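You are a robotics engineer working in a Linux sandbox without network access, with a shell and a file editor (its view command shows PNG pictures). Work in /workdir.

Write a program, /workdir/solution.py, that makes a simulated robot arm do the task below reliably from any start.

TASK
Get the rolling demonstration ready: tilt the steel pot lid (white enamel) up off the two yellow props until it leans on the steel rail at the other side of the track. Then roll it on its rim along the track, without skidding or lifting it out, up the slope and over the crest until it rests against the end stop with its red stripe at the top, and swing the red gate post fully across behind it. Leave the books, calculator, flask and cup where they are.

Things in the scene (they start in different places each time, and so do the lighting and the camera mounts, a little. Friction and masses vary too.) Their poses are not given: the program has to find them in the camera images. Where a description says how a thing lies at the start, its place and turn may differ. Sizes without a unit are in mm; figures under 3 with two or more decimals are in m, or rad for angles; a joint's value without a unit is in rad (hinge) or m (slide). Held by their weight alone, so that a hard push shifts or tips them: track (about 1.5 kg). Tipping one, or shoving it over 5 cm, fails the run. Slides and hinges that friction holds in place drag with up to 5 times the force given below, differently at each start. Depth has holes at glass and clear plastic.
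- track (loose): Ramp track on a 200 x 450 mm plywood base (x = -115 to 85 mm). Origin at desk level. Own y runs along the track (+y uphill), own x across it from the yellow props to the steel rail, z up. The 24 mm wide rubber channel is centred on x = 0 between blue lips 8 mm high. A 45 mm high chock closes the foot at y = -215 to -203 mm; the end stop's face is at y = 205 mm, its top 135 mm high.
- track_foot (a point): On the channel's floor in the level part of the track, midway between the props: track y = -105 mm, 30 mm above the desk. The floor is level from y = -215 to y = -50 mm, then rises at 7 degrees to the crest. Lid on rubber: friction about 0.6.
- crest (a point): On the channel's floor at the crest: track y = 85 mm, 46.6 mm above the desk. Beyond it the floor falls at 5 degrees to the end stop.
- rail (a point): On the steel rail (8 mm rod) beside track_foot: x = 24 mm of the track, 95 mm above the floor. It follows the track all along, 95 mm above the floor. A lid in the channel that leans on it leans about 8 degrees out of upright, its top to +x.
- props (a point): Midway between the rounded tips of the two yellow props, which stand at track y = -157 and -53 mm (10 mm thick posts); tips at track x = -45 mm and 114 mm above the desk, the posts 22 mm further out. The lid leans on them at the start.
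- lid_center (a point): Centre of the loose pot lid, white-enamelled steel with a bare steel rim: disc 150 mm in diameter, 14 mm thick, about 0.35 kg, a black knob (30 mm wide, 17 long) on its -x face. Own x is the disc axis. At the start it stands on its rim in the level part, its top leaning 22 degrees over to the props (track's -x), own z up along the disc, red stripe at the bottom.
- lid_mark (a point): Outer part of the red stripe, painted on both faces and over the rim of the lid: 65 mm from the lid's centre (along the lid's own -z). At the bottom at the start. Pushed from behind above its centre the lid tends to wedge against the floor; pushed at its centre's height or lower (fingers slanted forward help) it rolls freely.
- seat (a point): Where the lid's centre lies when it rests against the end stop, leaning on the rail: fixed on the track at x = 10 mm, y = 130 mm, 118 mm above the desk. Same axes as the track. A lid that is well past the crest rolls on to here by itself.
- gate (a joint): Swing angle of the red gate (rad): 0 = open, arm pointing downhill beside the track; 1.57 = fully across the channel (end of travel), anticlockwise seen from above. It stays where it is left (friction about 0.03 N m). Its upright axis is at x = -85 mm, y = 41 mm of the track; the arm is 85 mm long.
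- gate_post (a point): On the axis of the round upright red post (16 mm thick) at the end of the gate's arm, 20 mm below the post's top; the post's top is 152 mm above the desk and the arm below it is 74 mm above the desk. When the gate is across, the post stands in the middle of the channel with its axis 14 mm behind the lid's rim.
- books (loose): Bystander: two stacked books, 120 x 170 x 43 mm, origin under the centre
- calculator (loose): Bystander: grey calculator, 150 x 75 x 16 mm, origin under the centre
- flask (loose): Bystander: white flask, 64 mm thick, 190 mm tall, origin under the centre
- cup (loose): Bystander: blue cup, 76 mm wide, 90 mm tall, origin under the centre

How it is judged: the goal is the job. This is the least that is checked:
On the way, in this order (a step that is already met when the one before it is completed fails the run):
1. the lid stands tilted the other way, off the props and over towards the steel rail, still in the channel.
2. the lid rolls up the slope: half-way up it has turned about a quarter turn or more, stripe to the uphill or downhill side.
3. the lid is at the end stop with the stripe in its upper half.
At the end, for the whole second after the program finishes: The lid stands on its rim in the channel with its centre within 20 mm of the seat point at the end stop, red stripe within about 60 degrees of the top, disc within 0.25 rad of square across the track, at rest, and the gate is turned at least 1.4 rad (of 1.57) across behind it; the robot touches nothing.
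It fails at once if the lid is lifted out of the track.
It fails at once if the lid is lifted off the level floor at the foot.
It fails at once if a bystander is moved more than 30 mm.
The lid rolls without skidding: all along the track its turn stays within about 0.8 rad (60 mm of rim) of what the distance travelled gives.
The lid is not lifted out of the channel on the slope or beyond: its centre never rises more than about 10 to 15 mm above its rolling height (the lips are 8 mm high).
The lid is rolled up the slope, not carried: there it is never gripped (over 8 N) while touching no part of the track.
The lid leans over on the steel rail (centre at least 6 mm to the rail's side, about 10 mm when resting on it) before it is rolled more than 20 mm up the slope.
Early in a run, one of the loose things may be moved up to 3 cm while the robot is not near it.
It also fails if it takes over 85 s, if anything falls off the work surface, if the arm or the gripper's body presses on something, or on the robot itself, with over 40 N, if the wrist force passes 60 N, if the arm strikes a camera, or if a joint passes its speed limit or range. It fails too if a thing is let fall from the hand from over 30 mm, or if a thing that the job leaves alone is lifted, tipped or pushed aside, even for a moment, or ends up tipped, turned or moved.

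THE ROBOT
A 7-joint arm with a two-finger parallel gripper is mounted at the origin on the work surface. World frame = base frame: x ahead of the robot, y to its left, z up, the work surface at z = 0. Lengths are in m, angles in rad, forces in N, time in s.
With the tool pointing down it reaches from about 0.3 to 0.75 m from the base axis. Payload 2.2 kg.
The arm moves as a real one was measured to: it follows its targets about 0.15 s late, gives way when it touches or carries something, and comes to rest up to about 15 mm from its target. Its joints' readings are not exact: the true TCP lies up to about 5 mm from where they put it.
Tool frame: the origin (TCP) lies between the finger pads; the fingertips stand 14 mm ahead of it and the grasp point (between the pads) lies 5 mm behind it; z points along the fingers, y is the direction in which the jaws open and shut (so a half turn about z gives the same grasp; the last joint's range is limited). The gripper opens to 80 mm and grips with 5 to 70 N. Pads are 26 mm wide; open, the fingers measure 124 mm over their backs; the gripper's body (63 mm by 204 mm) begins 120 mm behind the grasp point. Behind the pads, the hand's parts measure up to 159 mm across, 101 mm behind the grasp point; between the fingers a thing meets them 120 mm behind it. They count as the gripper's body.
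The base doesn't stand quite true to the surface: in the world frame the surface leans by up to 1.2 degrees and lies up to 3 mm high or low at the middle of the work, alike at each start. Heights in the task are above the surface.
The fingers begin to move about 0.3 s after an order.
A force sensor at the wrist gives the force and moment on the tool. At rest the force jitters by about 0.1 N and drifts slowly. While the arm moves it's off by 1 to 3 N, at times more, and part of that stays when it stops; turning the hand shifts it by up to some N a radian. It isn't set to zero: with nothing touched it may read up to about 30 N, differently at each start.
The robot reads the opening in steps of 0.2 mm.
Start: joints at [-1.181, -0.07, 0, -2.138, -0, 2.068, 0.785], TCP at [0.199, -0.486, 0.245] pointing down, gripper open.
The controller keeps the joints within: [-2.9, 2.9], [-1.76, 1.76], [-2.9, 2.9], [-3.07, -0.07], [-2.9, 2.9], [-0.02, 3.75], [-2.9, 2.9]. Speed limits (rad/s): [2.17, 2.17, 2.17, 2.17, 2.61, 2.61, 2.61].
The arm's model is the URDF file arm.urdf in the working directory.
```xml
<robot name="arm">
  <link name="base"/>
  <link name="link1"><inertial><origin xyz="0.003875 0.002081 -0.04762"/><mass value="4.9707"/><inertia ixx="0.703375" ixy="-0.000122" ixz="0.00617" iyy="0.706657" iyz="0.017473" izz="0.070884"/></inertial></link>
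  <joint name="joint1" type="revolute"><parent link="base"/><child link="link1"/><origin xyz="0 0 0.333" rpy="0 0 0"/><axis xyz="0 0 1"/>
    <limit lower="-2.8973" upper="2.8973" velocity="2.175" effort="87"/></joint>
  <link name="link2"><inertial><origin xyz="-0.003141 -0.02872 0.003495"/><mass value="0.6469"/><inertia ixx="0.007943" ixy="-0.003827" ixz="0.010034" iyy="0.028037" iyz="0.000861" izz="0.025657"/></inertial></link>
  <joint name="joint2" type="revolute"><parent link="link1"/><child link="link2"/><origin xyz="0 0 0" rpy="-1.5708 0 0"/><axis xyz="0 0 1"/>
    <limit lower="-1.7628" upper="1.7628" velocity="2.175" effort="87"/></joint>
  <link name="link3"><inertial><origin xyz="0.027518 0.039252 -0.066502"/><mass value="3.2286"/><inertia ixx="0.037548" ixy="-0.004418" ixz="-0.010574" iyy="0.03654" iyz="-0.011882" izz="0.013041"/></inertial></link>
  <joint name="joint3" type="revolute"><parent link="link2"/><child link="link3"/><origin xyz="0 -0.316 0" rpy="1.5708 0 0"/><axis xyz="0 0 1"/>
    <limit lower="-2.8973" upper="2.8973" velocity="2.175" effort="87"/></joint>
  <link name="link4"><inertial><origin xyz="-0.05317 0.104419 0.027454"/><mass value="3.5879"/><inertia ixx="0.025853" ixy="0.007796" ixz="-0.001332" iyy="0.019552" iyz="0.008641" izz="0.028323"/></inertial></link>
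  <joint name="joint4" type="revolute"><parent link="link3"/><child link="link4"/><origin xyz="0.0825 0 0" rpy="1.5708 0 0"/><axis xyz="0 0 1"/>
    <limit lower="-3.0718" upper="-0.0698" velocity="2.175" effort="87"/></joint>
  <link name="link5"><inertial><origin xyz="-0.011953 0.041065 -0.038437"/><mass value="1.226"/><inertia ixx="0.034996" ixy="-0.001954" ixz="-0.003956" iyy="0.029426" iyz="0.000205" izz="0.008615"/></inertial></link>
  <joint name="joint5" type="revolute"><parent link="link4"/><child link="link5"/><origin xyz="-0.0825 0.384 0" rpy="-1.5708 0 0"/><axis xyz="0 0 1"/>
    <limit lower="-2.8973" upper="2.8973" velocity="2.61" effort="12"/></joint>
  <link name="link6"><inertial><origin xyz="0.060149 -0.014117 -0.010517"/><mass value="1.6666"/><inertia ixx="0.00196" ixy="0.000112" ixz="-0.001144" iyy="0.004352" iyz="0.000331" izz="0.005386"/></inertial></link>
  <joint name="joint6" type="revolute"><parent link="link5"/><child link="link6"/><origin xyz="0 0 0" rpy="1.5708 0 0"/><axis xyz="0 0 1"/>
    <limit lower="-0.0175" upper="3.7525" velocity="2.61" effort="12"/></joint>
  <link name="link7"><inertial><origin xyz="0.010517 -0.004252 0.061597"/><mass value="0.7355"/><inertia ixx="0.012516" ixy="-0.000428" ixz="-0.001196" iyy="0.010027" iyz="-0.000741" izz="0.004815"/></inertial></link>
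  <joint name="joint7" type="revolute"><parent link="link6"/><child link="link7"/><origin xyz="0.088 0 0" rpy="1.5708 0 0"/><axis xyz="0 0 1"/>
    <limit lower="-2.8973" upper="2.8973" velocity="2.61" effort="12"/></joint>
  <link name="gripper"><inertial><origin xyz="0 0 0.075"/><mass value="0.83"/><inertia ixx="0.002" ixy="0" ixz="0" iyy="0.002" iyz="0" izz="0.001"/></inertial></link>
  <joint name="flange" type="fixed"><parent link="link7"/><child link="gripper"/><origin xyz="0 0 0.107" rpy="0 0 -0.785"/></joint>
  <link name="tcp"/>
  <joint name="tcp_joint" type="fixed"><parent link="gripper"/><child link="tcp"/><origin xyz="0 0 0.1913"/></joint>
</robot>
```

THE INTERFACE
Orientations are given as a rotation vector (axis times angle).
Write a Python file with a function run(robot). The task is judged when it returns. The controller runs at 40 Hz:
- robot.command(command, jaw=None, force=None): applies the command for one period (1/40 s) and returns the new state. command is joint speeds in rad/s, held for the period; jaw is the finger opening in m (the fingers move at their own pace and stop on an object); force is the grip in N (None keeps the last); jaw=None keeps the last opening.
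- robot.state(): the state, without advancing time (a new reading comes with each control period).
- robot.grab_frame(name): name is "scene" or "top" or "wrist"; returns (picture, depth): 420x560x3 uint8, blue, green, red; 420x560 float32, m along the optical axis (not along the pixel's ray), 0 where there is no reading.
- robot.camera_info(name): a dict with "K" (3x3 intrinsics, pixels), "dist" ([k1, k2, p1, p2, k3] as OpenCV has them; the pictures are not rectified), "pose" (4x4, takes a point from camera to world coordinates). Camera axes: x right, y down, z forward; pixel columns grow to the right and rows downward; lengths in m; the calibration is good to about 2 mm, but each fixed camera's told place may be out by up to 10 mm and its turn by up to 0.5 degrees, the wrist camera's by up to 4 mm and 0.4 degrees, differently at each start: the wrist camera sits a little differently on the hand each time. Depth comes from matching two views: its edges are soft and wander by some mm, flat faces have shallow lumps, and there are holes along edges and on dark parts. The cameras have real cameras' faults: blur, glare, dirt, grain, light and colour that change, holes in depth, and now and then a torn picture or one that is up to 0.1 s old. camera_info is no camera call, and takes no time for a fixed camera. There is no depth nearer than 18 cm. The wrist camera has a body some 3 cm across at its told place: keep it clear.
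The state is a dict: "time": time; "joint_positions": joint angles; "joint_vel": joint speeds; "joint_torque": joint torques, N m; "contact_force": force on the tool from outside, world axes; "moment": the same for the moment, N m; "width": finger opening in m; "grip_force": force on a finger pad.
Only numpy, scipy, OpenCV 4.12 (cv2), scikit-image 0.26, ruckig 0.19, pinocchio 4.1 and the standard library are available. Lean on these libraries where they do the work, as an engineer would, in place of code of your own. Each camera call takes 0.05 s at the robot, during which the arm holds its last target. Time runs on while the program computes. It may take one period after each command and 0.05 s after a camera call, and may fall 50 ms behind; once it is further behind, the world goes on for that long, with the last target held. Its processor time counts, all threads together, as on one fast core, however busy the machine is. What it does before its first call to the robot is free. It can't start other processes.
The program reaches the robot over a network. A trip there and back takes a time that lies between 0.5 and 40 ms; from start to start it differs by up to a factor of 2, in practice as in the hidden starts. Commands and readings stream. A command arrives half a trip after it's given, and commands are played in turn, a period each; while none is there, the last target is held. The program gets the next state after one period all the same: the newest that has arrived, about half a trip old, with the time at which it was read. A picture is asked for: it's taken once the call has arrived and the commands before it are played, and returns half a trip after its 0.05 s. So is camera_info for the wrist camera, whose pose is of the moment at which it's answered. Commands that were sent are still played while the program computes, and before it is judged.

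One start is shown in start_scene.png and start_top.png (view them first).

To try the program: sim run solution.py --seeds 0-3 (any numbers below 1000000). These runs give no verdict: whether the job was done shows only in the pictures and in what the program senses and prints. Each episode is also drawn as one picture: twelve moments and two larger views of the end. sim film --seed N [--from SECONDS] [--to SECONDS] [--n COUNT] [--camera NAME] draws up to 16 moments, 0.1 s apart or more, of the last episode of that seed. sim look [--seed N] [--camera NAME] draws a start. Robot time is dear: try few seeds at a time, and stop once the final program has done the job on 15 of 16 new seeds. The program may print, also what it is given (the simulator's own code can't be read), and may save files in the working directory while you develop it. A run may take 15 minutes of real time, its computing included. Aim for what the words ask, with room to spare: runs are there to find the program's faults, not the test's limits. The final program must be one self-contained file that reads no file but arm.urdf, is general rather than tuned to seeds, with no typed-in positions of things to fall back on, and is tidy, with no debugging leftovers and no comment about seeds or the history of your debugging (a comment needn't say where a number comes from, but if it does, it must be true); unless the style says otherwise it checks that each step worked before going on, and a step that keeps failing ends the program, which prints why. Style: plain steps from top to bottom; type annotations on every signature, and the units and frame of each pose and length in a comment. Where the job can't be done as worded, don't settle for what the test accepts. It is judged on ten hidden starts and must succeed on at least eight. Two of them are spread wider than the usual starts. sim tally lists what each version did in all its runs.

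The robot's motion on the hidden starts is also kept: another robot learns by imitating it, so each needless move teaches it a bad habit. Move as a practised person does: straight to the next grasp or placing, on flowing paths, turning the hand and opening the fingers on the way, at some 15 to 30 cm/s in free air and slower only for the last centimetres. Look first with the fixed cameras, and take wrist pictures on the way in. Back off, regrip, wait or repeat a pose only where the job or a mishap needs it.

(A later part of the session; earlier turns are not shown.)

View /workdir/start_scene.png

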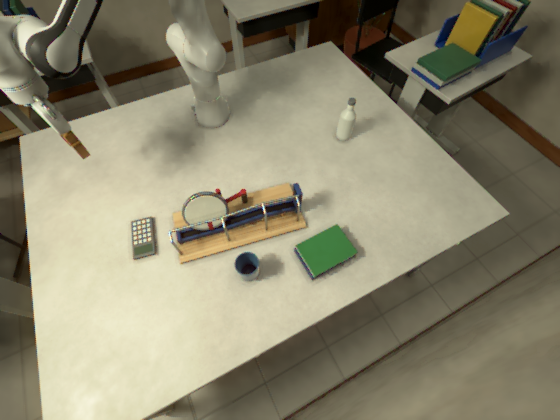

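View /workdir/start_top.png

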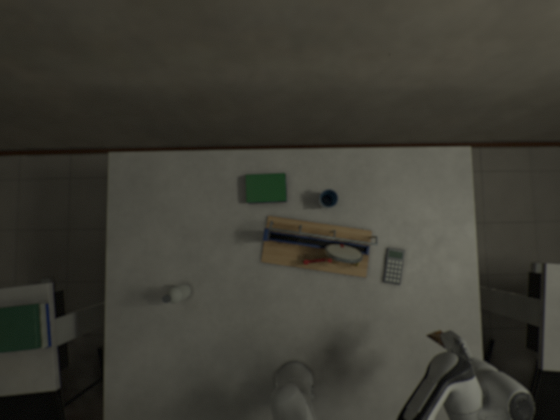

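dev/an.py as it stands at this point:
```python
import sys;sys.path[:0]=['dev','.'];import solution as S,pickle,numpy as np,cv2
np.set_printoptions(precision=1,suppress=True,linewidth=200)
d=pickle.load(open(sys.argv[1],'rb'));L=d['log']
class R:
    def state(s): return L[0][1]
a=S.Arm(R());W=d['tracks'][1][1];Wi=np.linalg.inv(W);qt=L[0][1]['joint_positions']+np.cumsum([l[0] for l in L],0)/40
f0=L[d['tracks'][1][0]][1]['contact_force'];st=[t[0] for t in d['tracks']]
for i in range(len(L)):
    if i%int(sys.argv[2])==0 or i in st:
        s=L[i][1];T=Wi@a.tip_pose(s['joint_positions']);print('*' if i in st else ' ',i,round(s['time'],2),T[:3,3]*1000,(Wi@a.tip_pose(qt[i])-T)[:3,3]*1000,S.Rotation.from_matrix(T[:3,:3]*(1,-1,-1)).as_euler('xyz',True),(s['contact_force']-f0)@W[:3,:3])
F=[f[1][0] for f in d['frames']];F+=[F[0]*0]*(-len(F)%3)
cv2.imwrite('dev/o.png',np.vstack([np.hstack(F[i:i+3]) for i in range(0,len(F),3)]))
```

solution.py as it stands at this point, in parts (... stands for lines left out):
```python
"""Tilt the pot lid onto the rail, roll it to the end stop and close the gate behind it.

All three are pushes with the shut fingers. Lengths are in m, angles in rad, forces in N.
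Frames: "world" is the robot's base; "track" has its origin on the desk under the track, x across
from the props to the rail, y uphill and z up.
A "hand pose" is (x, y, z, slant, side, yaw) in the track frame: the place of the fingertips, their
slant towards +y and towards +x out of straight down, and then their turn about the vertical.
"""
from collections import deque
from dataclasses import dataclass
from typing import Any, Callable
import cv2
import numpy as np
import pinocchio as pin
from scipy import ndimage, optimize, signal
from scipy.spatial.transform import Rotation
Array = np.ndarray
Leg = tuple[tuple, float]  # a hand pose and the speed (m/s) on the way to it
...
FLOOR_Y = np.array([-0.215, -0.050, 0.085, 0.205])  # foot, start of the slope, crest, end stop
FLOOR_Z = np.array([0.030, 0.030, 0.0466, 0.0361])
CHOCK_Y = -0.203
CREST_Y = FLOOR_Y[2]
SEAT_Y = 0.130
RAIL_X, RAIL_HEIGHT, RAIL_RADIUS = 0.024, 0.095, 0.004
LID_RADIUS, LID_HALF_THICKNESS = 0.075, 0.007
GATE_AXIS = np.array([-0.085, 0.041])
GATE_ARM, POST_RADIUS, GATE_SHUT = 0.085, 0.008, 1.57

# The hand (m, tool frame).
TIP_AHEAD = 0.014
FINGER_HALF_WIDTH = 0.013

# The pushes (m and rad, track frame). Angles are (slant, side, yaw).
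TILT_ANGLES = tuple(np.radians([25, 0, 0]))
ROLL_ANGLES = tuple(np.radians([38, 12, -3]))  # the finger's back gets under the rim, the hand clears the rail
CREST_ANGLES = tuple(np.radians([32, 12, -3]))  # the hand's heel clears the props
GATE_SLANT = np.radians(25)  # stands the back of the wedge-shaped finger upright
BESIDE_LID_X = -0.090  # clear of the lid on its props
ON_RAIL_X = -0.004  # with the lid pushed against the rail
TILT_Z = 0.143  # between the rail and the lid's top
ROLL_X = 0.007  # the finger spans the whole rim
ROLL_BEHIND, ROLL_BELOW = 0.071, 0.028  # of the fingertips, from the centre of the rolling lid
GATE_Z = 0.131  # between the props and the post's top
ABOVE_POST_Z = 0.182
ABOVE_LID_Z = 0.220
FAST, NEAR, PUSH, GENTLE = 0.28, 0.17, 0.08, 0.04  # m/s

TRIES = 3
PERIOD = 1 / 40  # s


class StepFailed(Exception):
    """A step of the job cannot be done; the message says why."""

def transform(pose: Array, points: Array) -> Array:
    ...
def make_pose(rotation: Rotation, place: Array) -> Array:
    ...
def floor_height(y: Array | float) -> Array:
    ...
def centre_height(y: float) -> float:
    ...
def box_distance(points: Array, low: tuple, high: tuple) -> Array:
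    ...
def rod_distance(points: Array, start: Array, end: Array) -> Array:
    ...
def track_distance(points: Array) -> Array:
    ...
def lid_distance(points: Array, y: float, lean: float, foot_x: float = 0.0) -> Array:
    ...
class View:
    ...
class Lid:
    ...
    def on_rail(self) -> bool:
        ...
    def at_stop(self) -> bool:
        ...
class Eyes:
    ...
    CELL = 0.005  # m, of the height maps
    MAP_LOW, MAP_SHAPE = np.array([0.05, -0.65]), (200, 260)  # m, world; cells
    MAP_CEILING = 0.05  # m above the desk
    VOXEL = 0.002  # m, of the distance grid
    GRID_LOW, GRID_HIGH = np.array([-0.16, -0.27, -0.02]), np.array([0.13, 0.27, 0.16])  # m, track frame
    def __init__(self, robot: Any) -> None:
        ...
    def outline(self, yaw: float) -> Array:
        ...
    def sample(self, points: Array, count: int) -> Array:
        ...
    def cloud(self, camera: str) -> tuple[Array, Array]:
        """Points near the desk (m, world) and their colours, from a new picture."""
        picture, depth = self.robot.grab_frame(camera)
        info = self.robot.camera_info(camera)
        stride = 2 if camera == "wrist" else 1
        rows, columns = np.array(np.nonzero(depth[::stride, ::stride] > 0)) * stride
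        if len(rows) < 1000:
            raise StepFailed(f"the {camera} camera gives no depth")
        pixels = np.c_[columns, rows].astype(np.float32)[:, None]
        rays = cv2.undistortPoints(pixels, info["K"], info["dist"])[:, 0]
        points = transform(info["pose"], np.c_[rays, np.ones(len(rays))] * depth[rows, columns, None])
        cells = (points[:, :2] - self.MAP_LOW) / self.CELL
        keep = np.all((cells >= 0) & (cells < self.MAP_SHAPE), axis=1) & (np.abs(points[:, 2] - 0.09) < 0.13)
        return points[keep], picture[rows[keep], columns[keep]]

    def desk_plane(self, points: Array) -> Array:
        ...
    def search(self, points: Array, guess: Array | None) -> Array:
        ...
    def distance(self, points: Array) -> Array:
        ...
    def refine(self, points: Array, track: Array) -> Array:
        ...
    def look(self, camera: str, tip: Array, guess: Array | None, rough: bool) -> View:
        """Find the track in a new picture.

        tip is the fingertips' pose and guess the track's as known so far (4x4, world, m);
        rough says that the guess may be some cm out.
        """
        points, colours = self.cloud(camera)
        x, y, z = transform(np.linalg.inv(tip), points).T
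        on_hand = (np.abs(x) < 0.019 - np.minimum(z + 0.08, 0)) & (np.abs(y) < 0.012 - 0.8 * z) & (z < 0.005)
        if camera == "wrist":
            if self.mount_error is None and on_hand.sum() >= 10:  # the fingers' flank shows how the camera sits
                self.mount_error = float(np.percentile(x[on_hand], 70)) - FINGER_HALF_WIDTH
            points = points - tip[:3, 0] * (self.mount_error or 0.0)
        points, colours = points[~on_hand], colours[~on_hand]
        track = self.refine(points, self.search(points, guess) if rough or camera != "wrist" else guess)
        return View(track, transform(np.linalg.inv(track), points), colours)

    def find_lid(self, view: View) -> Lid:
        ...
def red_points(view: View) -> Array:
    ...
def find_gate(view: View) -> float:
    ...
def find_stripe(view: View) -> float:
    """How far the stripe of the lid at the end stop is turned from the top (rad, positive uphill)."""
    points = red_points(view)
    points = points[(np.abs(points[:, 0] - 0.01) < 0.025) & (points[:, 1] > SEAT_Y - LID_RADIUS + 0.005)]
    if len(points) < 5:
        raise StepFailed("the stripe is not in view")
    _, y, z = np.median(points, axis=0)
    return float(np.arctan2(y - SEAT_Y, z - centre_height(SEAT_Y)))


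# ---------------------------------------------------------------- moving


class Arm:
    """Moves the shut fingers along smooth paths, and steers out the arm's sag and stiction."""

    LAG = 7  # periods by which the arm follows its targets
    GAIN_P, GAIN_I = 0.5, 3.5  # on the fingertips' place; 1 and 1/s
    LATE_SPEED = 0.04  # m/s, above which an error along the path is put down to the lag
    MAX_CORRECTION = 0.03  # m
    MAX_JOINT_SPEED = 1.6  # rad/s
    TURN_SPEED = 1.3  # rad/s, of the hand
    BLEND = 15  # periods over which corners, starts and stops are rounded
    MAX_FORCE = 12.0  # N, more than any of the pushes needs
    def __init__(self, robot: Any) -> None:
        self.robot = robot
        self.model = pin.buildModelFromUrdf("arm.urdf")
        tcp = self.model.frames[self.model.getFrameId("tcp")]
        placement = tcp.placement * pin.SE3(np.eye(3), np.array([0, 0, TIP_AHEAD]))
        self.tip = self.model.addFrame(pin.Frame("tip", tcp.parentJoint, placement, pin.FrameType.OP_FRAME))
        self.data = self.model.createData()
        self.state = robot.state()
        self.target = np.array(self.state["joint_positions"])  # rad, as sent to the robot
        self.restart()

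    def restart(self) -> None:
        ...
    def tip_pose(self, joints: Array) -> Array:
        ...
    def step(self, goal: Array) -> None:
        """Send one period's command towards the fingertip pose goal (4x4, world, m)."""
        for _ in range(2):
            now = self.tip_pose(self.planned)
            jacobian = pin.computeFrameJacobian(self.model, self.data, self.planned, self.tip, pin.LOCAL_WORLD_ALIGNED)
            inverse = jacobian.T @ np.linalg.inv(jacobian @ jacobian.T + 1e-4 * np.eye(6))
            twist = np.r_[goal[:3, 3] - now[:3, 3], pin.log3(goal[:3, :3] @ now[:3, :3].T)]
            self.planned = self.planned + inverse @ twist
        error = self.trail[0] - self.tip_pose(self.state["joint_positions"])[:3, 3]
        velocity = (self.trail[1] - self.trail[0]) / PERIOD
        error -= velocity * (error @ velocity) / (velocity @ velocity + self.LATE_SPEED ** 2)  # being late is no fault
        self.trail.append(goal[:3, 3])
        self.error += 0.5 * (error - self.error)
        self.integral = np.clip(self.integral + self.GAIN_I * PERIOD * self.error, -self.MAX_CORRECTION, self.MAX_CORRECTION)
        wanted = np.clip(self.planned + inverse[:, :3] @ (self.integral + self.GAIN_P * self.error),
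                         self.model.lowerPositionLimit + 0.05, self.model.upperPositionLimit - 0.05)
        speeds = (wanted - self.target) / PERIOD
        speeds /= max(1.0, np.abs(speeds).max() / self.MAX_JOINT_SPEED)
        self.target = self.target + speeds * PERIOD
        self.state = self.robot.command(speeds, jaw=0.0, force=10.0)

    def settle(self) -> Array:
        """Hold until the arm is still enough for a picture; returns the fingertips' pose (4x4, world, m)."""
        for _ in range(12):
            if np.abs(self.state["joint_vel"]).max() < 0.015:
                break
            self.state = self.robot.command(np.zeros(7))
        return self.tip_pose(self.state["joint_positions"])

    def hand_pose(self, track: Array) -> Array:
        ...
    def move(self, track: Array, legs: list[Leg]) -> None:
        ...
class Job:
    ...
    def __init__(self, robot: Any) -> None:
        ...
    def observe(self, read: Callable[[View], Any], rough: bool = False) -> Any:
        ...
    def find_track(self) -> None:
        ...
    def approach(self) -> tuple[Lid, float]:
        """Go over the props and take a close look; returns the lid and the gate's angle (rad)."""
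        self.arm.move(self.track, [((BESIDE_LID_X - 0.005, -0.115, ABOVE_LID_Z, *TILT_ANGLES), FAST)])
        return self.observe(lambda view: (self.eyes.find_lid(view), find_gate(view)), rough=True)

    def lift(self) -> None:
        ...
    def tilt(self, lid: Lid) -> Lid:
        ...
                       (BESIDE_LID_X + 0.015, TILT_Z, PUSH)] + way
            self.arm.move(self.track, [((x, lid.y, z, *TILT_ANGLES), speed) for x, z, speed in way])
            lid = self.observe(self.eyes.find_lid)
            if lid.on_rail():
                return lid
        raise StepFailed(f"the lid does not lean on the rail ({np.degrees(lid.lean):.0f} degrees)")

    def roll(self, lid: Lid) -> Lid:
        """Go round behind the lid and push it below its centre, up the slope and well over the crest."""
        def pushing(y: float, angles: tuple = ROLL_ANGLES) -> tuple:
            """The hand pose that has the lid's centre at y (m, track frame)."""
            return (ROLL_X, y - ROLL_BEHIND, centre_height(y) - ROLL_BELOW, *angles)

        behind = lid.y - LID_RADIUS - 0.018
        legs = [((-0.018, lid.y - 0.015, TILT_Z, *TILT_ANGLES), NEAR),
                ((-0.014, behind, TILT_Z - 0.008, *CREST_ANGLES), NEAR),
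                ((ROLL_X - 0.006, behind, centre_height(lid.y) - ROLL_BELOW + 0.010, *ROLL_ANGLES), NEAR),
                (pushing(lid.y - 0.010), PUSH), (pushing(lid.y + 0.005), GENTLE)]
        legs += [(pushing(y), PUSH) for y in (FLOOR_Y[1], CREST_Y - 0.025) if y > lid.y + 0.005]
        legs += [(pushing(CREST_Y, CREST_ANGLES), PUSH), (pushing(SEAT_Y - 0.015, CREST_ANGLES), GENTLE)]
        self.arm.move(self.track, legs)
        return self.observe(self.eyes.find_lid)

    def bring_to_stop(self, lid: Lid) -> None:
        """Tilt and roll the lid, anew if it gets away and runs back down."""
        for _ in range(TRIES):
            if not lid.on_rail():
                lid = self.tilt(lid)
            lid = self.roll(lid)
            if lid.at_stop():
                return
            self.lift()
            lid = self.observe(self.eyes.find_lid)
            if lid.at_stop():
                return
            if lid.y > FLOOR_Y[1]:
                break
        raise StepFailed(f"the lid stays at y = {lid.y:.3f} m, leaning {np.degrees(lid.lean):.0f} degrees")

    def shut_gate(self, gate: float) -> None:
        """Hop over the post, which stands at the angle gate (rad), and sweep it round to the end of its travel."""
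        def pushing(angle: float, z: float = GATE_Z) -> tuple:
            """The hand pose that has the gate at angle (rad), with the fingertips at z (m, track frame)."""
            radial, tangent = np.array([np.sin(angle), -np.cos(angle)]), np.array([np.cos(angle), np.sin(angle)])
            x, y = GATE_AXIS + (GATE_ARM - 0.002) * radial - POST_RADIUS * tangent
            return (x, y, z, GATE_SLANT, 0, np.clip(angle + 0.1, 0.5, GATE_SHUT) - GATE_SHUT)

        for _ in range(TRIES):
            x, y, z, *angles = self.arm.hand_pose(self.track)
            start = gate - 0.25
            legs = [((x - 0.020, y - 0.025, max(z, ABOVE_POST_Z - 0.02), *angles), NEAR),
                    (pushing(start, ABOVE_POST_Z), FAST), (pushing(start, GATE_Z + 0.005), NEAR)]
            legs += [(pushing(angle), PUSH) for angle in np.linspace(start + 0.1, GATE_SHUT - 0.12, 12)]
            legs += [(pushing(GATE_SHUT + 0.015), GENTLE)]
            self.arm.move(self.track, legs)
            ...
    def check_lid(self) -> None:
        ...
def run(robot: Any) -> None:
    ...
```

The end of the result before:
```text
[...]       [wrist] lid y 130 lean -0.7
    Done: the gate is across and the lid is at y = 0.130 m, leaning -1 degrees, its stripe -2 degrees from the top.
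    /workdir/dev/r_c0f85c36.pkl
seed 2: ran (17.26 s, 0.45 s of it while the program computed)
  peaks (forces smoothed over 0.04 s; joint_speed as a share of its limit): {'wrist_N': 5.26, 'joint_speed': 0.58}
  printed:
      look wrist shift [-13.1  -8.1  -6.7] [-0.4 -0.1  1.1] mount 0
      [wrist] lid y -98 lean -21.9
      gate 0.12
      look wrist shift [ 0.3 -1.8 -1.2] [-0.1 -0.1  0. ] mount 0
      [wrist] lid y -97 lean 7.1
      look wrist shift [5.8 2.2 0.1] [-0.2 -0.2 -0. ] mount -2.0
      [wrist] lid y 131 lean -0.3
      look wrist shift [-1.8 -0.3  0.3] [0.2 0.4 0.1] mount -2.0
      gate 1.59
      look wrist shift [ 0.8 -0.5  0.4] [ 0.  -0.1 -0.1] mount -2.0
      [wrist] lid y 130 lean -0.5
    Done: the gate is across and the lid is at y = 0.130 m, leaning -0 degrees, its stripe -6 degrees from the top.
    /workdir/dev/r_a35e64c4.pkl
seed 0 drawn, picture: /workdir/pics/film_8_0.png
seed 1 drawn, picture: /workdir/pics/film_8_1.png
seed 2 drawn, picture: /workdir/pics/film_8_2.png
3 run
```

```bash
cd /workdir; sim film --seed 0 --from 6.6 --to 10.6 --n 16 --camera wrist; python dev/an.py dev/r_8fb6b5f5.pkl 4 | sed -n 38,105p; python dev/pc.py dev/r_a35e64c4.pkl
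```

View /workdir/pics/part_2_0.png

```text
picture: /workdir/pics/part_2_0.png
  144 4.16 [-34.2 -93.  142.8] [21.8 -1.2 -2.2] [24.9 -0.1  0.7] [ 0.1 -1.  -0.2]
  148 4.26 [-24.6 -92.8 142. ] [18.7 -1.6 -0.7] [25.1 -0.3  0.6] [ 0.5 -0.7  0.3]
  152 4.36 [-15.1 -92.6 142.6] [13.8 -2.3 -0.9] [25.2 -0.6  0.4] [ 0.1 -0.2 -0.5]
  156 4.46 [ -7.5 -92.6 143.2] [ 8.9 -2.7 -1.8] [25.3 -0.8  0.2] [ 0.6  0.3 -0. ]
  160 4.56 [ -2.4 -93.2 143.3] [ 4.1 -2.3 -2.2] [25.3 -0.9  0.1] [-0.1  0.4  0.2]
  164 4.66 [ -1.8 -93.4 142.5] [ 2.4 -2.2 -1.2] [25.3 -0.8  0.1] [-3.5  0.3  3. ]
  168 4.76 [ -1.9 -93.4 142.5] [ 1.9 -2.2 -0.8] [25.3 -0.8  0.2] [-3.4  0.7  2.7]
* 169 4.87 [ -1.9 -93.4 142.5] [ 1.7 -2.2 -0.7] [25.3 -0.8  0.2] [-3.4  0.6  2.8]
  172 4.94 [ -1.9 -93.4 142.5] [ 1.2 -2.4 -0.6] [25.3 -0.8  0.2] [-3.3  0.7  2.7]
  176 5.04 [ -1.9 -93.4 142.5] [-1.5 -4.8 -0.6] [25.3 -0.8  0.2] [-3.4  0.5  2.7]
  180 5.14 [ -2.  -93.5 142.5] [ -7.8 -13.1  -1.1] [25.3 -0.8  0.2] [-3.   0.9  1.9]
  184 5.24 [ -3.1 -96.4 141.9] [-12.  -23.9  -1.5] [25.2 -0.7 -0.1] [0.9 1.1 0.3]
  188 5.34 [  -7.1 -108.6  140.2] [-10.9 -27.3  -0.7] [25.2 -0.7 -0.8] [0.9 1.6 0.7]
  192 5.44 [ -15.1 -129.   137.1] [ -4.  -24.    1.7] [25.3 -1.4 -1.1] [0.3 0.2 0.5]
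  196 5.54 [ -22.1 -148.9  135.4] [  7.3 -20.8   2.7] [26.5 -3.  -1.7] [-0.2 -0.   0.4]
  200 5.64 [ -25.2 -166.8  136.1] [ 17.5 -15.5  -3.2] [28.  -5.5 -2.4] [-0.9 -1.1  0.4]
  204 5.74 [ -24.3 -180.   136.2] [ 24.7  -6.7 -16.7] [29.4 -7.9 -3. ] [-0.6 -1.2  1.5]
  208 5.84 [ -19.5 -186.7  130.9] [ 27.1   2.1 -27.5] [31.  -9.6 -3.3] [-0.3 -1.3  1.1]
  212 5.94 [ -12.5 -186.4  117.1] [ 24.8   2.5 -25.9] [ 32.9 -10.3  -3.3] [ 0.6 -0.1  1.1]
  216 6.04 [  -5.2 -183.5   98.6] [ 21.2   1.1 -15.5] [ 34.7 -10.4  -3.1] [ 0.8 -0.  -0.1]
  220 6.14 [   1.6 -182.4   82.6] [17.   4.  -3.9] [ 36.  -10.4  -3. ] [-0.2 -0.2 -1. ]
  224 6.24 [   7.5 -181.2   73.8] [11.4  9.6  5.2] [ 36.8 -10.4  -3. ] [-0.2 -1.  -1.2]
  228 6.34 [  11.7 -176.7   72.6] [ 4.8 10.8  8.8] [ 37.3 -10.6  -2.9] [-0.  -0.6 -0.9]
  232 6.44 [  15.  -170.8   74.7] [-1.9  8.7  6.8] [ 37.6 -10.9  -2.6] [ 0.1  0.1 -0.4]
  236 6.54 [  15.3 -167.    75.8] [-5.9  9.9  5. ] [ 37.7 -10.9  -2.5] [ 0.2 -0.6  0.1]
  240 6.64 [  12.4 -163.7   76. ] [-4.9 13.9  4.5] [ 38.  -10.8  -2.6] [ 0.6 -1.   0.3]
  244 6.74 [   8.7 -157.6   76.4] [-1.2 16.   3.9] [ 38.4 -10.6  -2.6] [-0.3 -1.4  0.4]
  248 6.84 [   6.9 -149.    76.9] [ 1.6 15.4  2.9] [ 38.7 -10.5  -2.6] [ 0.  -1.   0.3]
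  252 6.94 [   7.2 -139.2   77.1] [ 1.6 13.5  2.3] [ 38.8 -10.6  -2.4] [-0.1 -0.2  0.5]
  256 7.04 [   8.1 -129.6   76.6] [ 0.2 11.7  2.9] [ 38.7 -10.7  -2.2] [ 0.2 -0.3  0.4]
  260 7.14 [   8.6 -122.    75.9] [-0.9 11.7  4.7] [ 38.6 -10.8  -2.1] [-0.1 -0.5  1. ]
  264 7.24 [   8.4 -116.4   76.2] [-1.3 14.1  5.8] [ 38.5 -10.9  -2.1] [ 0.2 -1.6  0. ]
  268 7.34 [   7.8 -110.1   77.8] [-0.8 16.   5.2] [ 38.5 -11.1  -2.1] [ 0.4 -2.6  0.9]
  272 7.44 [   7.4 -102.2   79.7] [-0.3 16.4  3.6] [ 38.5 -11.2  -2. ] [-1.  -2.3  0.7]
  276 7.54 [  6.8 -95.   80.4] [ 0.4 17.3  3.2] [ 38.3 -11.3  -1.8] [-1.2 -3.5  1.1]
  280 7.64 [  6.5 -88.7  80.8] [ 1.3 19.3  3.8] [ 38.1 -11.5  -1.7] [-1.2 -4.9  1.5]
  284 7.74 [  6.8 -81.1  81.6] [ 1.1 20.1  3.8] [ 38.  -11.6  -1.6] [-1.6 -4.6  1.5]
  288 7.84 [  7.2 -73.   82. ] [ 0.8 20.3  4.5] [ 38.  -11.8  -1.5] [-0.9 -4.8  1.7]
  292 7.94 [  7.9 -64.9  82.9] [-0.1 20.4  4.8] [ 37.9 -11.9  -1.5] [-1.3 -5.1  1.8]
  296 8.04 [  8.2 -56.5  84. ] [-0.9 20.2  4.7] [ 37.9 -11.9  -1.4] [-0.5 -3.6  0.5]
  300 8.14 [  8.9 -46.9  85.1] [-2.1 18.7  4.5] [ 38.  -12.   -1.5] [-0.2 -4.5  1.4]
  304 8.24 [  8.7 -36.9  86.5] [-2.8 16.7  4. ] [ 38.2 -12.   -1.5] [-0.1 -2.5  0.8]
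  308 8.34 [  6.9 -25.6  86.8] [-0.6 12.9  4.9] [ 38.5 -11.7  -1.4] [-0.3 -0.6  0.8]
  312 8.44 [  5.9 -15.3  87.2] [ 1.3 10.   6.3] [ 38.6 -11.6  -1.3] [-0.5 -0.4 -0.3]
  316 8.54 [ 6.8 -7.8 88.3] [0.9 9.9 6.9] [ 38.2 -11.6  -1.3] [-0.1 -0.3 -0.6]
  320 8.64 [ 8.9 -0.4 90.3] [-1.9  9.7  5.8] [ 37.2 -11.7  -1.4] [ 0.1 -1.7 -0.3]
  324 8.74 [10.8  8.8 92.8] [-5.4  6.1  3. ] [ 35.8 -11.7  -1.5] [ 1.  -0.1  0.2]
  328 8.84 [10.3 17.8 94.3] [-6.4  0.5  0.1] [ 34.4 -11.8  -1.6] [0.1 0.7 0. ]
  332 8.94 [ 7.3 23.  94. ] [-3.2 -2.4 -1.2] [ 33.3 -11.7  -1.6] [-0.4  0.3  0.2]
  336 9.04 [ 4.  23.4 92.2] [ 2.1 -0.  -0. ] [ 32.7 -11.6  -1.6] [-0.5 -0.1  0.2]
  340 9.14 [ 2.9 22.6 90.5] [5.6 5.2 1.9] [ 32.5 -11.6  -1.7] [-0.1 -0.4 -0.4]
  344 9.24 [ 3.5 24.3 90.5] [6.5 8.6 1.9] [ 32.4 -11.6  -1.7] [-0.1 -0.6 -0.3]
  348 9.34 [ 4.7 29.3 90.8] [6.2 8.  1.1] [ 32.3 -11.6  -1.6] [ 0.4 -0.  -0.2]
  352 9.44 [ 6.2 35.4 91.2] [ 5.   4.6 -0.1] [ 32.2 -11.6  -1.5] [-0.3  0.3  0.4]
  356 9.54 [ 7.4 39.8 91.5] [ 3.5  0.7 -1.4] [ 32.1 -11.6  -1.5] [ 0.4  0.3 -0.5]
  360 9.64 [ 7.7 41.3 91.3] [ 2.9 -1.2 -1.9] [ 32.1 -11.7  -1.5] [ 0.5 -0.1  0.1]
  364 9.74 [ 7.2 40.9 90.5] [ 3.3 -0.9 -1.4] [ 32.1 -11.6  -1.6] [-0.  -0.3 -0.1]
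* 368 9.93 [ 6.8 40.6 89.8] [ 4.  -0.4 -0.4] [ 32.  -11.6  -1.7] [ 0.2 -0.3 -0. ]
  372 10.03 [ 6.8 40.6 89.8] [ 4.2 -0.2  0.1] [ 32.  -11.6  -1.7] [ 0.1 -0.3 -0.1]
  376 10.12 [ 6.8 40.6 89.8] [ 2.4 -2.1  3.5] [ 32.  -11.6  -1.7] [ 0.1 -0.2 -0. ]
  380 10.22 [ 6.8 40.6 89.8] [-2.6 -7.3 13.5] [ 32.  -11.6  -1.7] [ 0.1 -0.3  0.1]
  384 10.32 [ 7.5 38.8 91. ] [ -8.2 -10.8  27.1] [ 31.9 -11.7  -1.9] [ 0.2  0.8 -1.1]
  388 10.43 [10.1 32.2 98.6] [-16.3  -6.2  35.4] [ 31.7 -12.2  -2.6] [ 0.6  0.1 -1.4]
  392 10.53 [  9.   27.  114.4] [-23.3  -2.8  35.9] [ 31.8 -11.9  -3. ] [ 0.3 -0.9 -0.4]
  396 10.62 [  4.   24.9 134.2] [-24.2  -3.5  32.7] [ 32.  -10.7  -3.1] [ 1.3 -0.7  0. ]
  400 10.72 [ -3.6  23.9 153.6] [-19.   -6.3  29.9] [31.9 -9.2 -3. ] [ 0.7 -0.1  0.4]
  404 10.82 [-10.2  21.6 171.7] [-12.1  -8.   28.2] [31.8 -7.5 -3.1] [-0.4 -0.8 -0.1]
  408 10.93 [-13.5  17.8 188.9] [-7.8 -6.9 23.2] [31.6 -5.9 -3.2] [ 0.1 -0.7 -0.1]
wrist [ 0.17 -0.14 -0.  ] [-0.01  0.01  0.03] Lid(y=-0.09732933925734417, lean=-0.3817319718129559) None
wrist [ 0.23 -1.66 -1.2 ] [-0.1  -0.08  0.02] Lid(y=-0.0969523646210127, lean=0.12404867959161527) None
wrist [ 6.09  0.4  -1.04] [-0.27 -0.31 -0.02] Lid(y=0.13072117697980412, lean=-0.00708054120498577) -0.001994654790971849
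wrist [ 4.31  0.4  -0.77] [-0.12  0.03  0.04] Lid(y=0.12999474736781375, lean=-0.006192262977911314) -0.001994654790971849
wrist [ 5.14  0.03 -0.3 ] [-0.09 -0.03  0.  ] Lid(y=0.12933193339806479, lean=-0.00738548829615165) -0.001994654790971849
```

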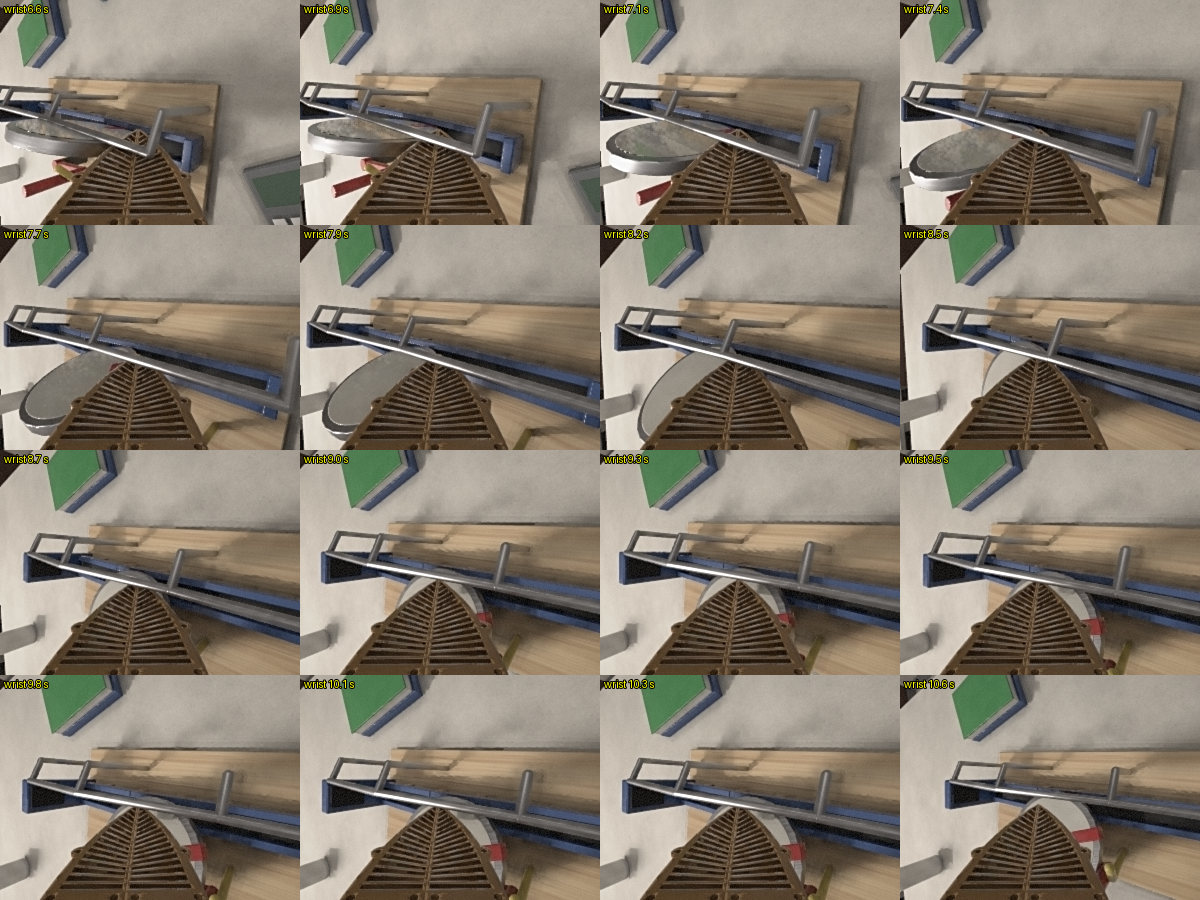

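```bash
cd /workdir; python - <<'E'
s=open('solution.py').read()
def rep(a,b):
    global s
    assert a in s,a
    s=s.replace(a,b)
rep("All three are pushes with the shut fingers. Lengths","""Nothing is gripped. The shut fingers push the lid over and the gate round. For the rolling they
straddle the lid's knob loosely, as a fork does an axle, so the lid can neither topple nor run away.

Lengths""")
rep(s[s.index('# The pushes'):s.index('TRIES =')],'''# The pushes (m and rad, track frame).
LID_SLANT = np.radians(35)  # offsets the pad's friction on the turning knob
LID_ANGLES = (LID_SLANT, np.radians(-5), 0.0)  # slant, side, yaw: the fingers' flanks lie along the lid's face
GATE_SLANT = np.radians(25)  # stands the back of the wedge-shaped finger upright
BESIDE_LID_X = -0.090  # clear of the lid on its props
ON_RAIL_X = -0.004  # with the lid pushed against the rail
TILT_Z = 0.143  # between the rail and the lid's top
FORK_X = -0.015  # round the knob, some 4 mm off the lid's face
FORK_OPENING = 0.048
FORK_DEPTH = 0.015  # of the fingertips past the knob's axis
GATE_Z = 0.131  # between the props and the post's top
ABOVE_POST_Z = 0.182
ABOVE_LID_Z = 0.220
FAST, NEAR, PUSH, GENTLE = 0.28, 0.17, 0.08, 0.04  # m/s

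''')
rep("(np.abs(points[:, 2] - 0.09) < 0.13)","(points[:, 2] > -0.04) & (points[:, 2] < 0.3)")
rep("(np.abs(y) < 0.012 - 0.8 * z)","(np.abs(y) < 0.036 - 0.8 * z)")
rep('"""Moves the shut fingers','"""Moves the fingertips')
rep("        self.state = robot.state()\n","        self.state = robot.state()\n        self.opening = 0.0  # m, of the jaws; sent with every command\n")
rep("jaw=0.0, force=10.0","jaw=self.opening, force=10.0")
rep("self.robot.command(np.zeros(7))","self.robot.command(np.zeros(7), jaw=self.opening)")
s=s.replace("TILT_ANGLES","LID_ANGLES")
rep(s[s.index('    def roll('):s.index('    def bring_to_stop')],'''    def roll(self, lid: Lid) -> Lid:
        """Slip the open fingers over the knob and lead the lid up the slope, over the crest and to the stop."""
        def fork(y: float, depth: float = FORK_DEPTH) -> tuple:
            """The hand pose with the fingertips depth past the knob of a lid at y (m, track frame)."""
            return (FORK_X, y + depth * np.sin(LID_SLANT), centre_height(y) - depth * np.cos(LID_SLANT), *LID_ANGLES)

        self.arm.opening = FORK_OPENING
        legs = [(fork(lid.y, -0.045), GENTLE * 1.5), (fork(lid.y), PUSH), (fork(lid.y + 0.020), GENTLE * 1.5)]
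        legs += [(fork(y), PUSH) for y in (FLOOR_Y[1], CREST_Y) if y > lid.y + 0.020]
        legs += [(fork(SEAT_Y), GENTLE)]
        self.arm.move(self.track, legs)
        return self.observe(self.eyes.find_lid)

''')
rep('''        for _ in range(TRIES):
            x, y, z, *angles = self.arm.hand_pose(self.track)
''','''        self.arm.opening = 0.0
        for _ in range(TRIES):
            x, y, z, *angles = self.arm.hand_pose(self.track)
''')
rep('''            lid = self.roll(lid)
            if lid.at_stop():
                return
            self.lift()
            lid = self.observe(self.eyes.find_lid)
''','''            self.roll(lid)
            lid = self.observe(self.eyes.find_lid)
''')
rep('''        legs += [(fork(SEAT_Y), GENTLE)]
        self.arm.move(self.track, legs)
        return self.observe(self.eyes.find_lid)
''','''        legs += [(fork(SEAT_Y), GENTLE), (fork(SEAT_Y, -0.01), PUSH), ((FORK_X - 0.02, *fork(SEAT_Y, -0.07)[1:]), NEAR)]
        self.arm.move(self.track, legs)
''')
rep("def roll(self, lid: Lid) -> Lid:","def roll(self, lid: Lid) -> None:")
open('solution.py','w').write(s)
E
cat solution.py dev/wrap.txt > dev/try.py; sim run dev/try.py --seeds 0; sim film --seed 0 --from 4.8 --to 11.5 --n 16 --camera wrist; python dev/an.py dev/r_8fb6b5f5.pkl 4 | sed -n 20,115p
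```

View /workdir/pics/part_3_0.png

```text
seed 0: ran (17.17 s, 0.44 s of it while the program computed)
  peaks (forces smoothed over 0.04 s; joint_speed as a share of its limit): {'wrist_N': 5.83, 'joint_speed': 0.42}
  printed:
      look wrist shift [-5.1 -2.7  2.9] [ 0.4 -0.8  1.4] mount -1.6
      [wrist] lid y -93 lean -21.9
      gate 0.20
      look wrist shift [ 0.1 -2.9 -1.8] [-0.1 -0.  -0.1] mount -1.6
      [wrist] lid y -92 lean 7.3
      look wrist shift [ 4.2  1.7 -1.3] [0.1 0.  0.1] mount -1.6
      [wrist] lid y 130 lean -1.1
      look wrist shift [-2.  -0.4  1. ] [-0.2  0.3  0.2] mount -1.6
      gate 1.61
      look wrist shift [0.1 0.  0. ] [ 0. -0. -0.] mount -1.6
      [wrist] lid y 129 lean -1.1
    Done: the gate is across and the lid is at y = 0.129 m, leaning -1 degrees, its stripe -12 degrees from the top.
    /workdir/dev/r_8fb6b5f5.pkl
seed 0 drawn, picture: /workdir/pics/film_9_0.png
1 run
picture: /workdir/pics/part_3_0.png
  76 2.31 [ -88.7 -111.   217. ] [-0.8  4.4  8.5] [32.3  6.2 -2.5] [-0.4  0.4  0.6]
  80 2.41 [ -88.4 -110.9  218.8] [-1.1  4.3  6.6] [32.4  6.2 -2.3] [0.1 0.2 0.1]
* 83 2.62 [ -88.6 -110.6  219.2] [-1.1  4.2  5.6] [32.5  6.2 -2.2] [0. 0. 0.]
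  84 2.65 [ -88.6 -110.6  219.2] [-1.1  4.4  5.2] [32.5  6.2 -2.2] [ 0.2  0.2 -0. ]
  88 2.75 [ -88.7 -110.6  219.3] [-1.4  5.6  4.1] [32.5  6.2 -2.2] [-0.2  0.1 -0.1]
  92 2.85 [ -88.8 -110.5  219.3] [-1.7 10.1 -1.2] [32.5  6.2 -2.2] [-0.1 -0.1  0.1]
  96 2.95 [ -89.5 -109.4  218.5] [ -1.3  16.1 -12.1] [32.7  6.2 -2. ] [ 0.5 -0.4  1.2]
  100 3.05 [ -93.1 -103.4  214.2] [  3.4  13.6 -23.5] [33.4  6.4 -1.3] [ 0.3 -1.1  1.7]
  104 3.15 [-96.6 -94.9 203.6] [ 10.3   4.4 -30.2] [34.1  6.7 -0.5] [-0.3  0.7  0.8]
  108 3.25 [-96.1 -91.1 187. ] [ 14.5  -0.6 -27.4] [34.2  6.7 -0.1] [-0.2  0.5  0.9]
  112 3.35 [-93.3 -91.5 169.3] [ 17.5  -1.  -17.3] [34.2  6.6 -0. ] [-0.6 -0.6 -0.1]
  116 3.45 [-89.3 -93.1 154.8] [19.9  0.6 -6.4] [34.3  6.6 -0.1] [-0.8 -0.1 -0.2]
  120 3.55 [-83.8 -93.8 147.4] [22.1  1.8 -0.4] [34.4  6.5 -0.1] [-0.4 -0.4 -1.2]
  124 3.65 [-76.2 -93.6 146.1] [22.6  1.8  0.1] [34.4  6.1  0.1] [-2.1 -0.6 -0.2]
  128 3.75 [-68.2 -93.  147.4] [22.8  1.  -3.1] [34.3  5.6  0.5] [-1.3  0.2  0.8]
  132 3.85 [-60.2 -92.6 148.1] [23.1  0.1 -6.1] [34.3  5.2  0.8] [-0.4 -0.   1.3]
  136 3.95 [-52.1 -92.5 146.6] [23.3 -0.5 -6.2] [34.3  5.   0.9] [-0.8  0.3  0.6]
  140 4.05 [-43.7 -92.7 143.9] [23.1 -0.5 -3.5] [34.4  4.9  0.8] [-0.4  0.1  0.3]
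  144 4.15 [-34.7 -93.  141.8] [22.  -0.4 -0.3] [34.5  4.8  0.8] [-0.3 -0.2 -0.2]
  148 4.25 [-24.8 -93.4 141.3] [18.7  0.1  1.3] [34.6  4.6  0.6] [ 0.1 -0.5  0.4]
  152 4.35 [-15.3 -93.7 142.1] [13.7  0.6  0.9] [34.5  4.3  0.4] [-0.2 -0.5 -0.8]
  156 4.45 [ -7.7 -93.8 142.8] [8.9 0.9 0. ] [34.4  4.1  0.2] [ 0.4  0.3 -0.1]
  160 4.55 [ -4.2 -93.7 142.8] [ 5.8  0.8 -0. ] [34.4  4.2  0.2] [-4.7 -1.   3.6]
  164 4.65 [ -4.2 -93.6 142.9] [ 6.   0.6 -0.1] [34.5  4.3  0.2] [-5.2 -1.7  2.7]
  168 4.75 [ -4.2 -93.6 142.9] [ 6.3  0.7 -0.1] [34.5  4.4  0.2] [-5.3 -1.7  2.5]
* 169 4.86 [ -4.2 -93.6 142.9] [ 6.4  0.7 -0.1] [34.5  4.4  0.1] [-5.4 -1.6  2.2]
  172 4.93 [ -4.2 -93.6 142.9] [ 6.5  0.7 -0.1] [34.5  4.4  0.1] [-5.3 -1.5  2.2]
  176 5.03 [ -4.2 -93.6 142.9] [ 6.1 -0.3 -0.1] [34.5  4.4  0.1] [-5.4 -1.5  2.1]
  180 5.13 [ -4.2 -93.6 142.9] [ 4.7 -3.6 -0.4] [34.5  4.4  0.1] [-5.4 -1.4  2.2]
  184 5.23 [ -4.3 -93.4 143. ] [ 2.7 -9.5 -1.1] [34.6  4.4  0.2] [-3.5  1.6  2.1]
  188 5.33 [ -4.6 -94.6 142.7] [  0.4 -14.8  -1.4] [34.6  4.5  0.1] [-3.1  2.5  1.4]
  192 5.43 [ -5.  -99.7 141.7] [ -2.2 -15.9  -0.9] [34.5  4.6 -0.4] [-1.6  1.5  0.6]
  196 5.53 [  -5.6 -108.5  140.7] [ -5.4 -10.3  -1.3] [34.3  4.6 -1.1] [-0.1  0.1  0.6]
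  200 5.63 [  -6.8 -116.5  139.5] [-7.7 -0.2 -4.1] [34.2  4.5 -1.6] [-0.6 -0.5  0.3]
  204 5.73 [  -8.3 -119.3  137.8] [-8.8  7.6 -8.4] [34.3  4.5 -1.7] [ 0.5 -1.1  1.2]
  208 5.83 [ -12.1 -116.4  134.1] [ -6.4   9.6 -11.6] [34.6  5.  -1.4] [ 0.5 -0.6  0.4]
  212 5.93 [ -18.  -110.3  128.9] [  1.3   7.6 -13.7] [35.1  5.6 -0.9] [0.2 0.4 0.8]
  216 6.03 [ -21.3 -104.4  122.8] [  8.1   5.1 -15.3] [35.3  6.1 -0.6] [-0.5  0.3  0.5]
  220 6.13 [ -20.1 -100.2  115.8] [  9.3   4.6 -15.7] [35.2  6.1 -0.4] [-0.8 -0.2  0.4]
  224 6.23 [-17.3 -96.7 108. ] [  7.    5.8 -14.3] [35.   6.1 -0.3] [-0.5 -0.5  0.6]
  228 6.33 [-15.5 -93.2 100. ] [ 4.7  8.  -9.7] [35.   6.1 -0.2] [-0.3 -0.4  0.6]
  232 6.43 [-15.3 -88.9  93.2] [ 4.2 10.3 -3.3] [35.   6.3  0. ] [-0.4 -0.3 -0.4]
  236 6.53 [-15.7 -83.7  89.7] [ 4.9 11.6  1. ] [35.   6.3  0.3] [-1.  -0.7  0.3]
  240 6.63 [-14.7 -77.5  88.7] [ 3.9 12.2  3. ] [35.   6.2  0.8] [-0.5 -0.   0.3]
  244 6.73 [-13.  -70.9  88.6] [ 1.2 13.2  4.1] [35.2  6.1  1.2] [-1.  -1.1  0.9]
  248 6.83 [-13.3 -66.2  88.5] [ 0.7 16.7  5.3] [35.1  6.   1.4] [-0.9 -2.7  1.1]
  252 6.93 [-13.2 -59.4  89.8] [-0.  18.5  4.7] [35.3  5.9  1.5] [-0.1 -1.1  0.7]
  256 7.03 [-13.3 -48.6  91.3] [-0.6 15.8  3.6] [35.5  5.8  1.7] [ 0.4 -0.7  0.4]
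  260 7.13 [-13.9 -38.1  92.1] [-0.4 13.2  3.4] [35.5  5.8  1.8] [-0.5  0.4  1. ]
  264 7.23 [-14.7 -29.8  92.4] [ 0.5 12.6  4.2] [35.5  5.8  1.8] [-0.3 -0.1 -0. ]
  268 7.33 [-15.3 -23.3  92.8] [ 1.4 14.2  5.1] [35.4  5.8  1.8] [-0.3 -1.3  0.2]
  272 7.43 [-15.2 -16.6  94.1] [ 1.5 15.7  5. ] [35.3  5.8  1.7] [-0.5 -1.1  0.3]
  276 7.53 [-14.8  -8.7  95.7] [ 1.1 16.   4.1] [35.3  5.8  1.7] [-0.2 -0.7  0.5]
  280 7.63 [-14.6  -0.   96.9] [ 0.7 15.4  3.6] [35.3  5.8  1.7] [-0.5 -0.9  0.3]
  284 7.73 [-14.7   8.6  97.6] [ 0.7 14.7  3.8] [35.3  5.8  1.7] [-0.6 -0.3  0.5]
  288 7.83 [-14.9  16.8  98. ] [ 1.  14.6  4.5] [35.3  5.8  1.7] [-0.4 -0.7  0.7]
  292 7.93 [-15.   24.5  98.8] [ 1.2 14.8  5. ] [35.3  5.8  1.7] [-0.6 -0.3  0.7]
  296 8.03 [-14.9  32.3 100.1] [ 1.2 15.   4.8] [35.3  5.8  1.7] [-0.3 -1.4  0.3]
  300 8.13 [-14.8  40.3 101.5] [ 1.  15.   4.2] [35.3  5.8  1.7] [-0.5 -1.3  0.4]
  304 8.23 [-14.8  48.8 102.6] [ 0.9 14.6  3.8] [35.3  5.8  1.7] [-0.5 -0.9  1. ]
  308 8.33 [-14.9  57.1 103.3] [ 1.1 14.2  4. ] [35.3  5.8  1.7] [-0.  -1.7  1. ]
  312 8.43 [-15.   65.2 103.9] [ 1.3 14.1  4.6] [35.3  5.8  1.7] [-0.7 -1.4  0.4]
  316 8.53 [-14.9  73.  104.8] [ 1.3 14.   4.8] [35.3  5.8  1.7] [-0.4 -0.4 -0. ]
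  320 8.63 [-14.8  80.8 106. ] [ 1.2 12.6  4.1] [35.3  5.8  1.7] [-0.1 -1.6 -0.1]
  324 8.73 [-14.7  88.2 107.1] [1.1 9.8 2.8] [35.3  5.8  1.7] [ 0.3 -0.3  0.8]
  328 8.83 [-14.9  94.3 107.5] [1.3 7.7 1.8] [35.2  5.7  1.7] [-0.5 -0.2  0.2]
  332 8.93 [-15.1  98.5 107.1] [1.7 7.3 1.6] [35.2  5.7  1.7] [-0.9 -0.5  0.6]
  336 9.03 [-15.3 101.9 106.4] [2.2 7.9 2. ] [35.2  5.7  1.6] [-0.4 -1.1  0.9]
  340 9.13 [-15.3 105.4 106. ] [2.4 8.6 2.2] [35.2  5.7  1.6] [-0.3 -0.6  0.5]
  344 9.23 [-15.1 109.7 105.9] [2.4 8.4 1.8] [35.2  5.7  1.6] [-0.6 -0.3  0.3]
  348 9.33 [-15.  114.2 105.8] [2.4 7.7 1.4] [35.2  5.7  1.6] [-0.1  0.   0.2]
  352 9.43 [-15.1 118.6 105.5] [2.5 7.1 1.1] [35.2  5.7  1.7] [-0.5  0.1  0.6]
  356 9.53 [-15.1 122.5 105. ] [2.8 7.1 1. ] [35.2  5.7  1.6] [-0.1 -0.   0.1]
  360 9.63 [-15.2 126.  104.6] [3.  7.4 1.1] [35.2  5.7  1.6] [ 0.  -0.2  0.4]
  364 9.73 [-15.1 129.6 104.3] [3.2 5.6 2.8] [35.1  5.7  1.6] [-0.2 -0.2  0.2]
  368 9.83 [-15.  133.  104.4] [3.1 0.2 7.2] [35.1  5.7  1.6] [-0.2  0.4  0.6]
  372 9.93 [-14.7 134.  104.9] [ 2.8 -5.6 13.6] [35.1  5.7  1.6] [-0.7  0.1 -0. ]
  376 10.03 [-13.1 132.3 107.7] [-0.5 -9.6 19.5] [34.9  5.4  1.3] [-0.7  1.4 -1.1]
  380 10.13 [ -9.4 127.2 113.5] [ -9.8 -12.1  25.2] [34.5  4.7  0.9] [ 0.3  1.  -1.3]
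  384 10.23 [ -7.7 120.1 122.9] [-20.  -12.7  28.7] [34.4  4.3  0.5] [-0.8  0.9 -0.2]
  388 10.33 [-11.  111.7 135.5] [-25.3 -12.1  28. ] [34.4  4.4  0.2] [ 0.9  0.  -0.5]
  392 10.43 [-18.5 102.6 149.3] [-23.9  -8.5  22.6] [34.5  4.6  0. ] [0.4 0.2 0.3]
  396 10.53 [-27.4  94.7 161.9] [-16.8  -2.6  13. ] [34.3  4.9 -0.2] [-0.  -0.7  1.2]
  400 10.63 [-34.3  90.  170.2] [-9.2  1.2  5.5] [34.1  4.9 -0.4] [ 0.  -1.2  1.3]
  404 10.73 [-37.7  89.  172.7] [-5.1  1.6  3.3] [33.8  4.8 -0.4] [-0.5  0.4  0.9]
* 407 10.89 [-39.   89.1 172.2] [-2.8  1.4  3.7] [33.8  4.9 -0.4] [-0.2  0.1  0.5]
  408 10.92 [-39.   89.1 172.1] [-1.9  1.2  3.9] [33.8  4.9 -0.4] [-0.2  0.2  0.2]
  412 11.02 [-39.   89.1 172.1] [-0.5 -0.1  4.4] [33.8  4.9 -0.4] [-0.2  0.2  0.2]
  416 11.12 [-39.   88.9 172.1] [-3.1 -5.6  4.8] [33.8  4.9 -0.4] [-0.4  0.1  0.2]
  420 11.22 [-38.7  86.9 172. ] [-10.9 -15.1   5.3] [33.8  4.9 -0.7] [-0.7  1.2 -0.5]
  424 11.32 [-38.8  79.9 171.8] [-19.5 -20.8   6.2] [33.9  4.9 -1.1] [0.4 0.8 0.6]
  428 11.42 [-43.   65.8 169.9] [-23.7 -17.6   9.6] [33.8  5.2 -2.3] [ 1.6 -0.8 -1.1]
  432 11.52 [-52.9  51.6 169.5] [-21.5 -14.7  12.8] [33.9  5.7 -4.8] [ 0.8 -1.  -1.3]
  436 11.62 [-63.2  42.9 173.3] [-14.7 -19.1  10.2] [33.9  5.9 -9.3] [-0.  -1.  -0.1]
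  440 11.72 [-70.3  34.6 178.3] [ -9.2 -24.8   4.1] [ 32.8   5.3 -15.5] [ 0.3 -0.3  0.7]
  444 11.82 [-75.1  24.1 181.3] [ -6.4 -28.3  -1.3] [ 31.2   4.4 -22.5] [-0.3  0.4  1.2]
```

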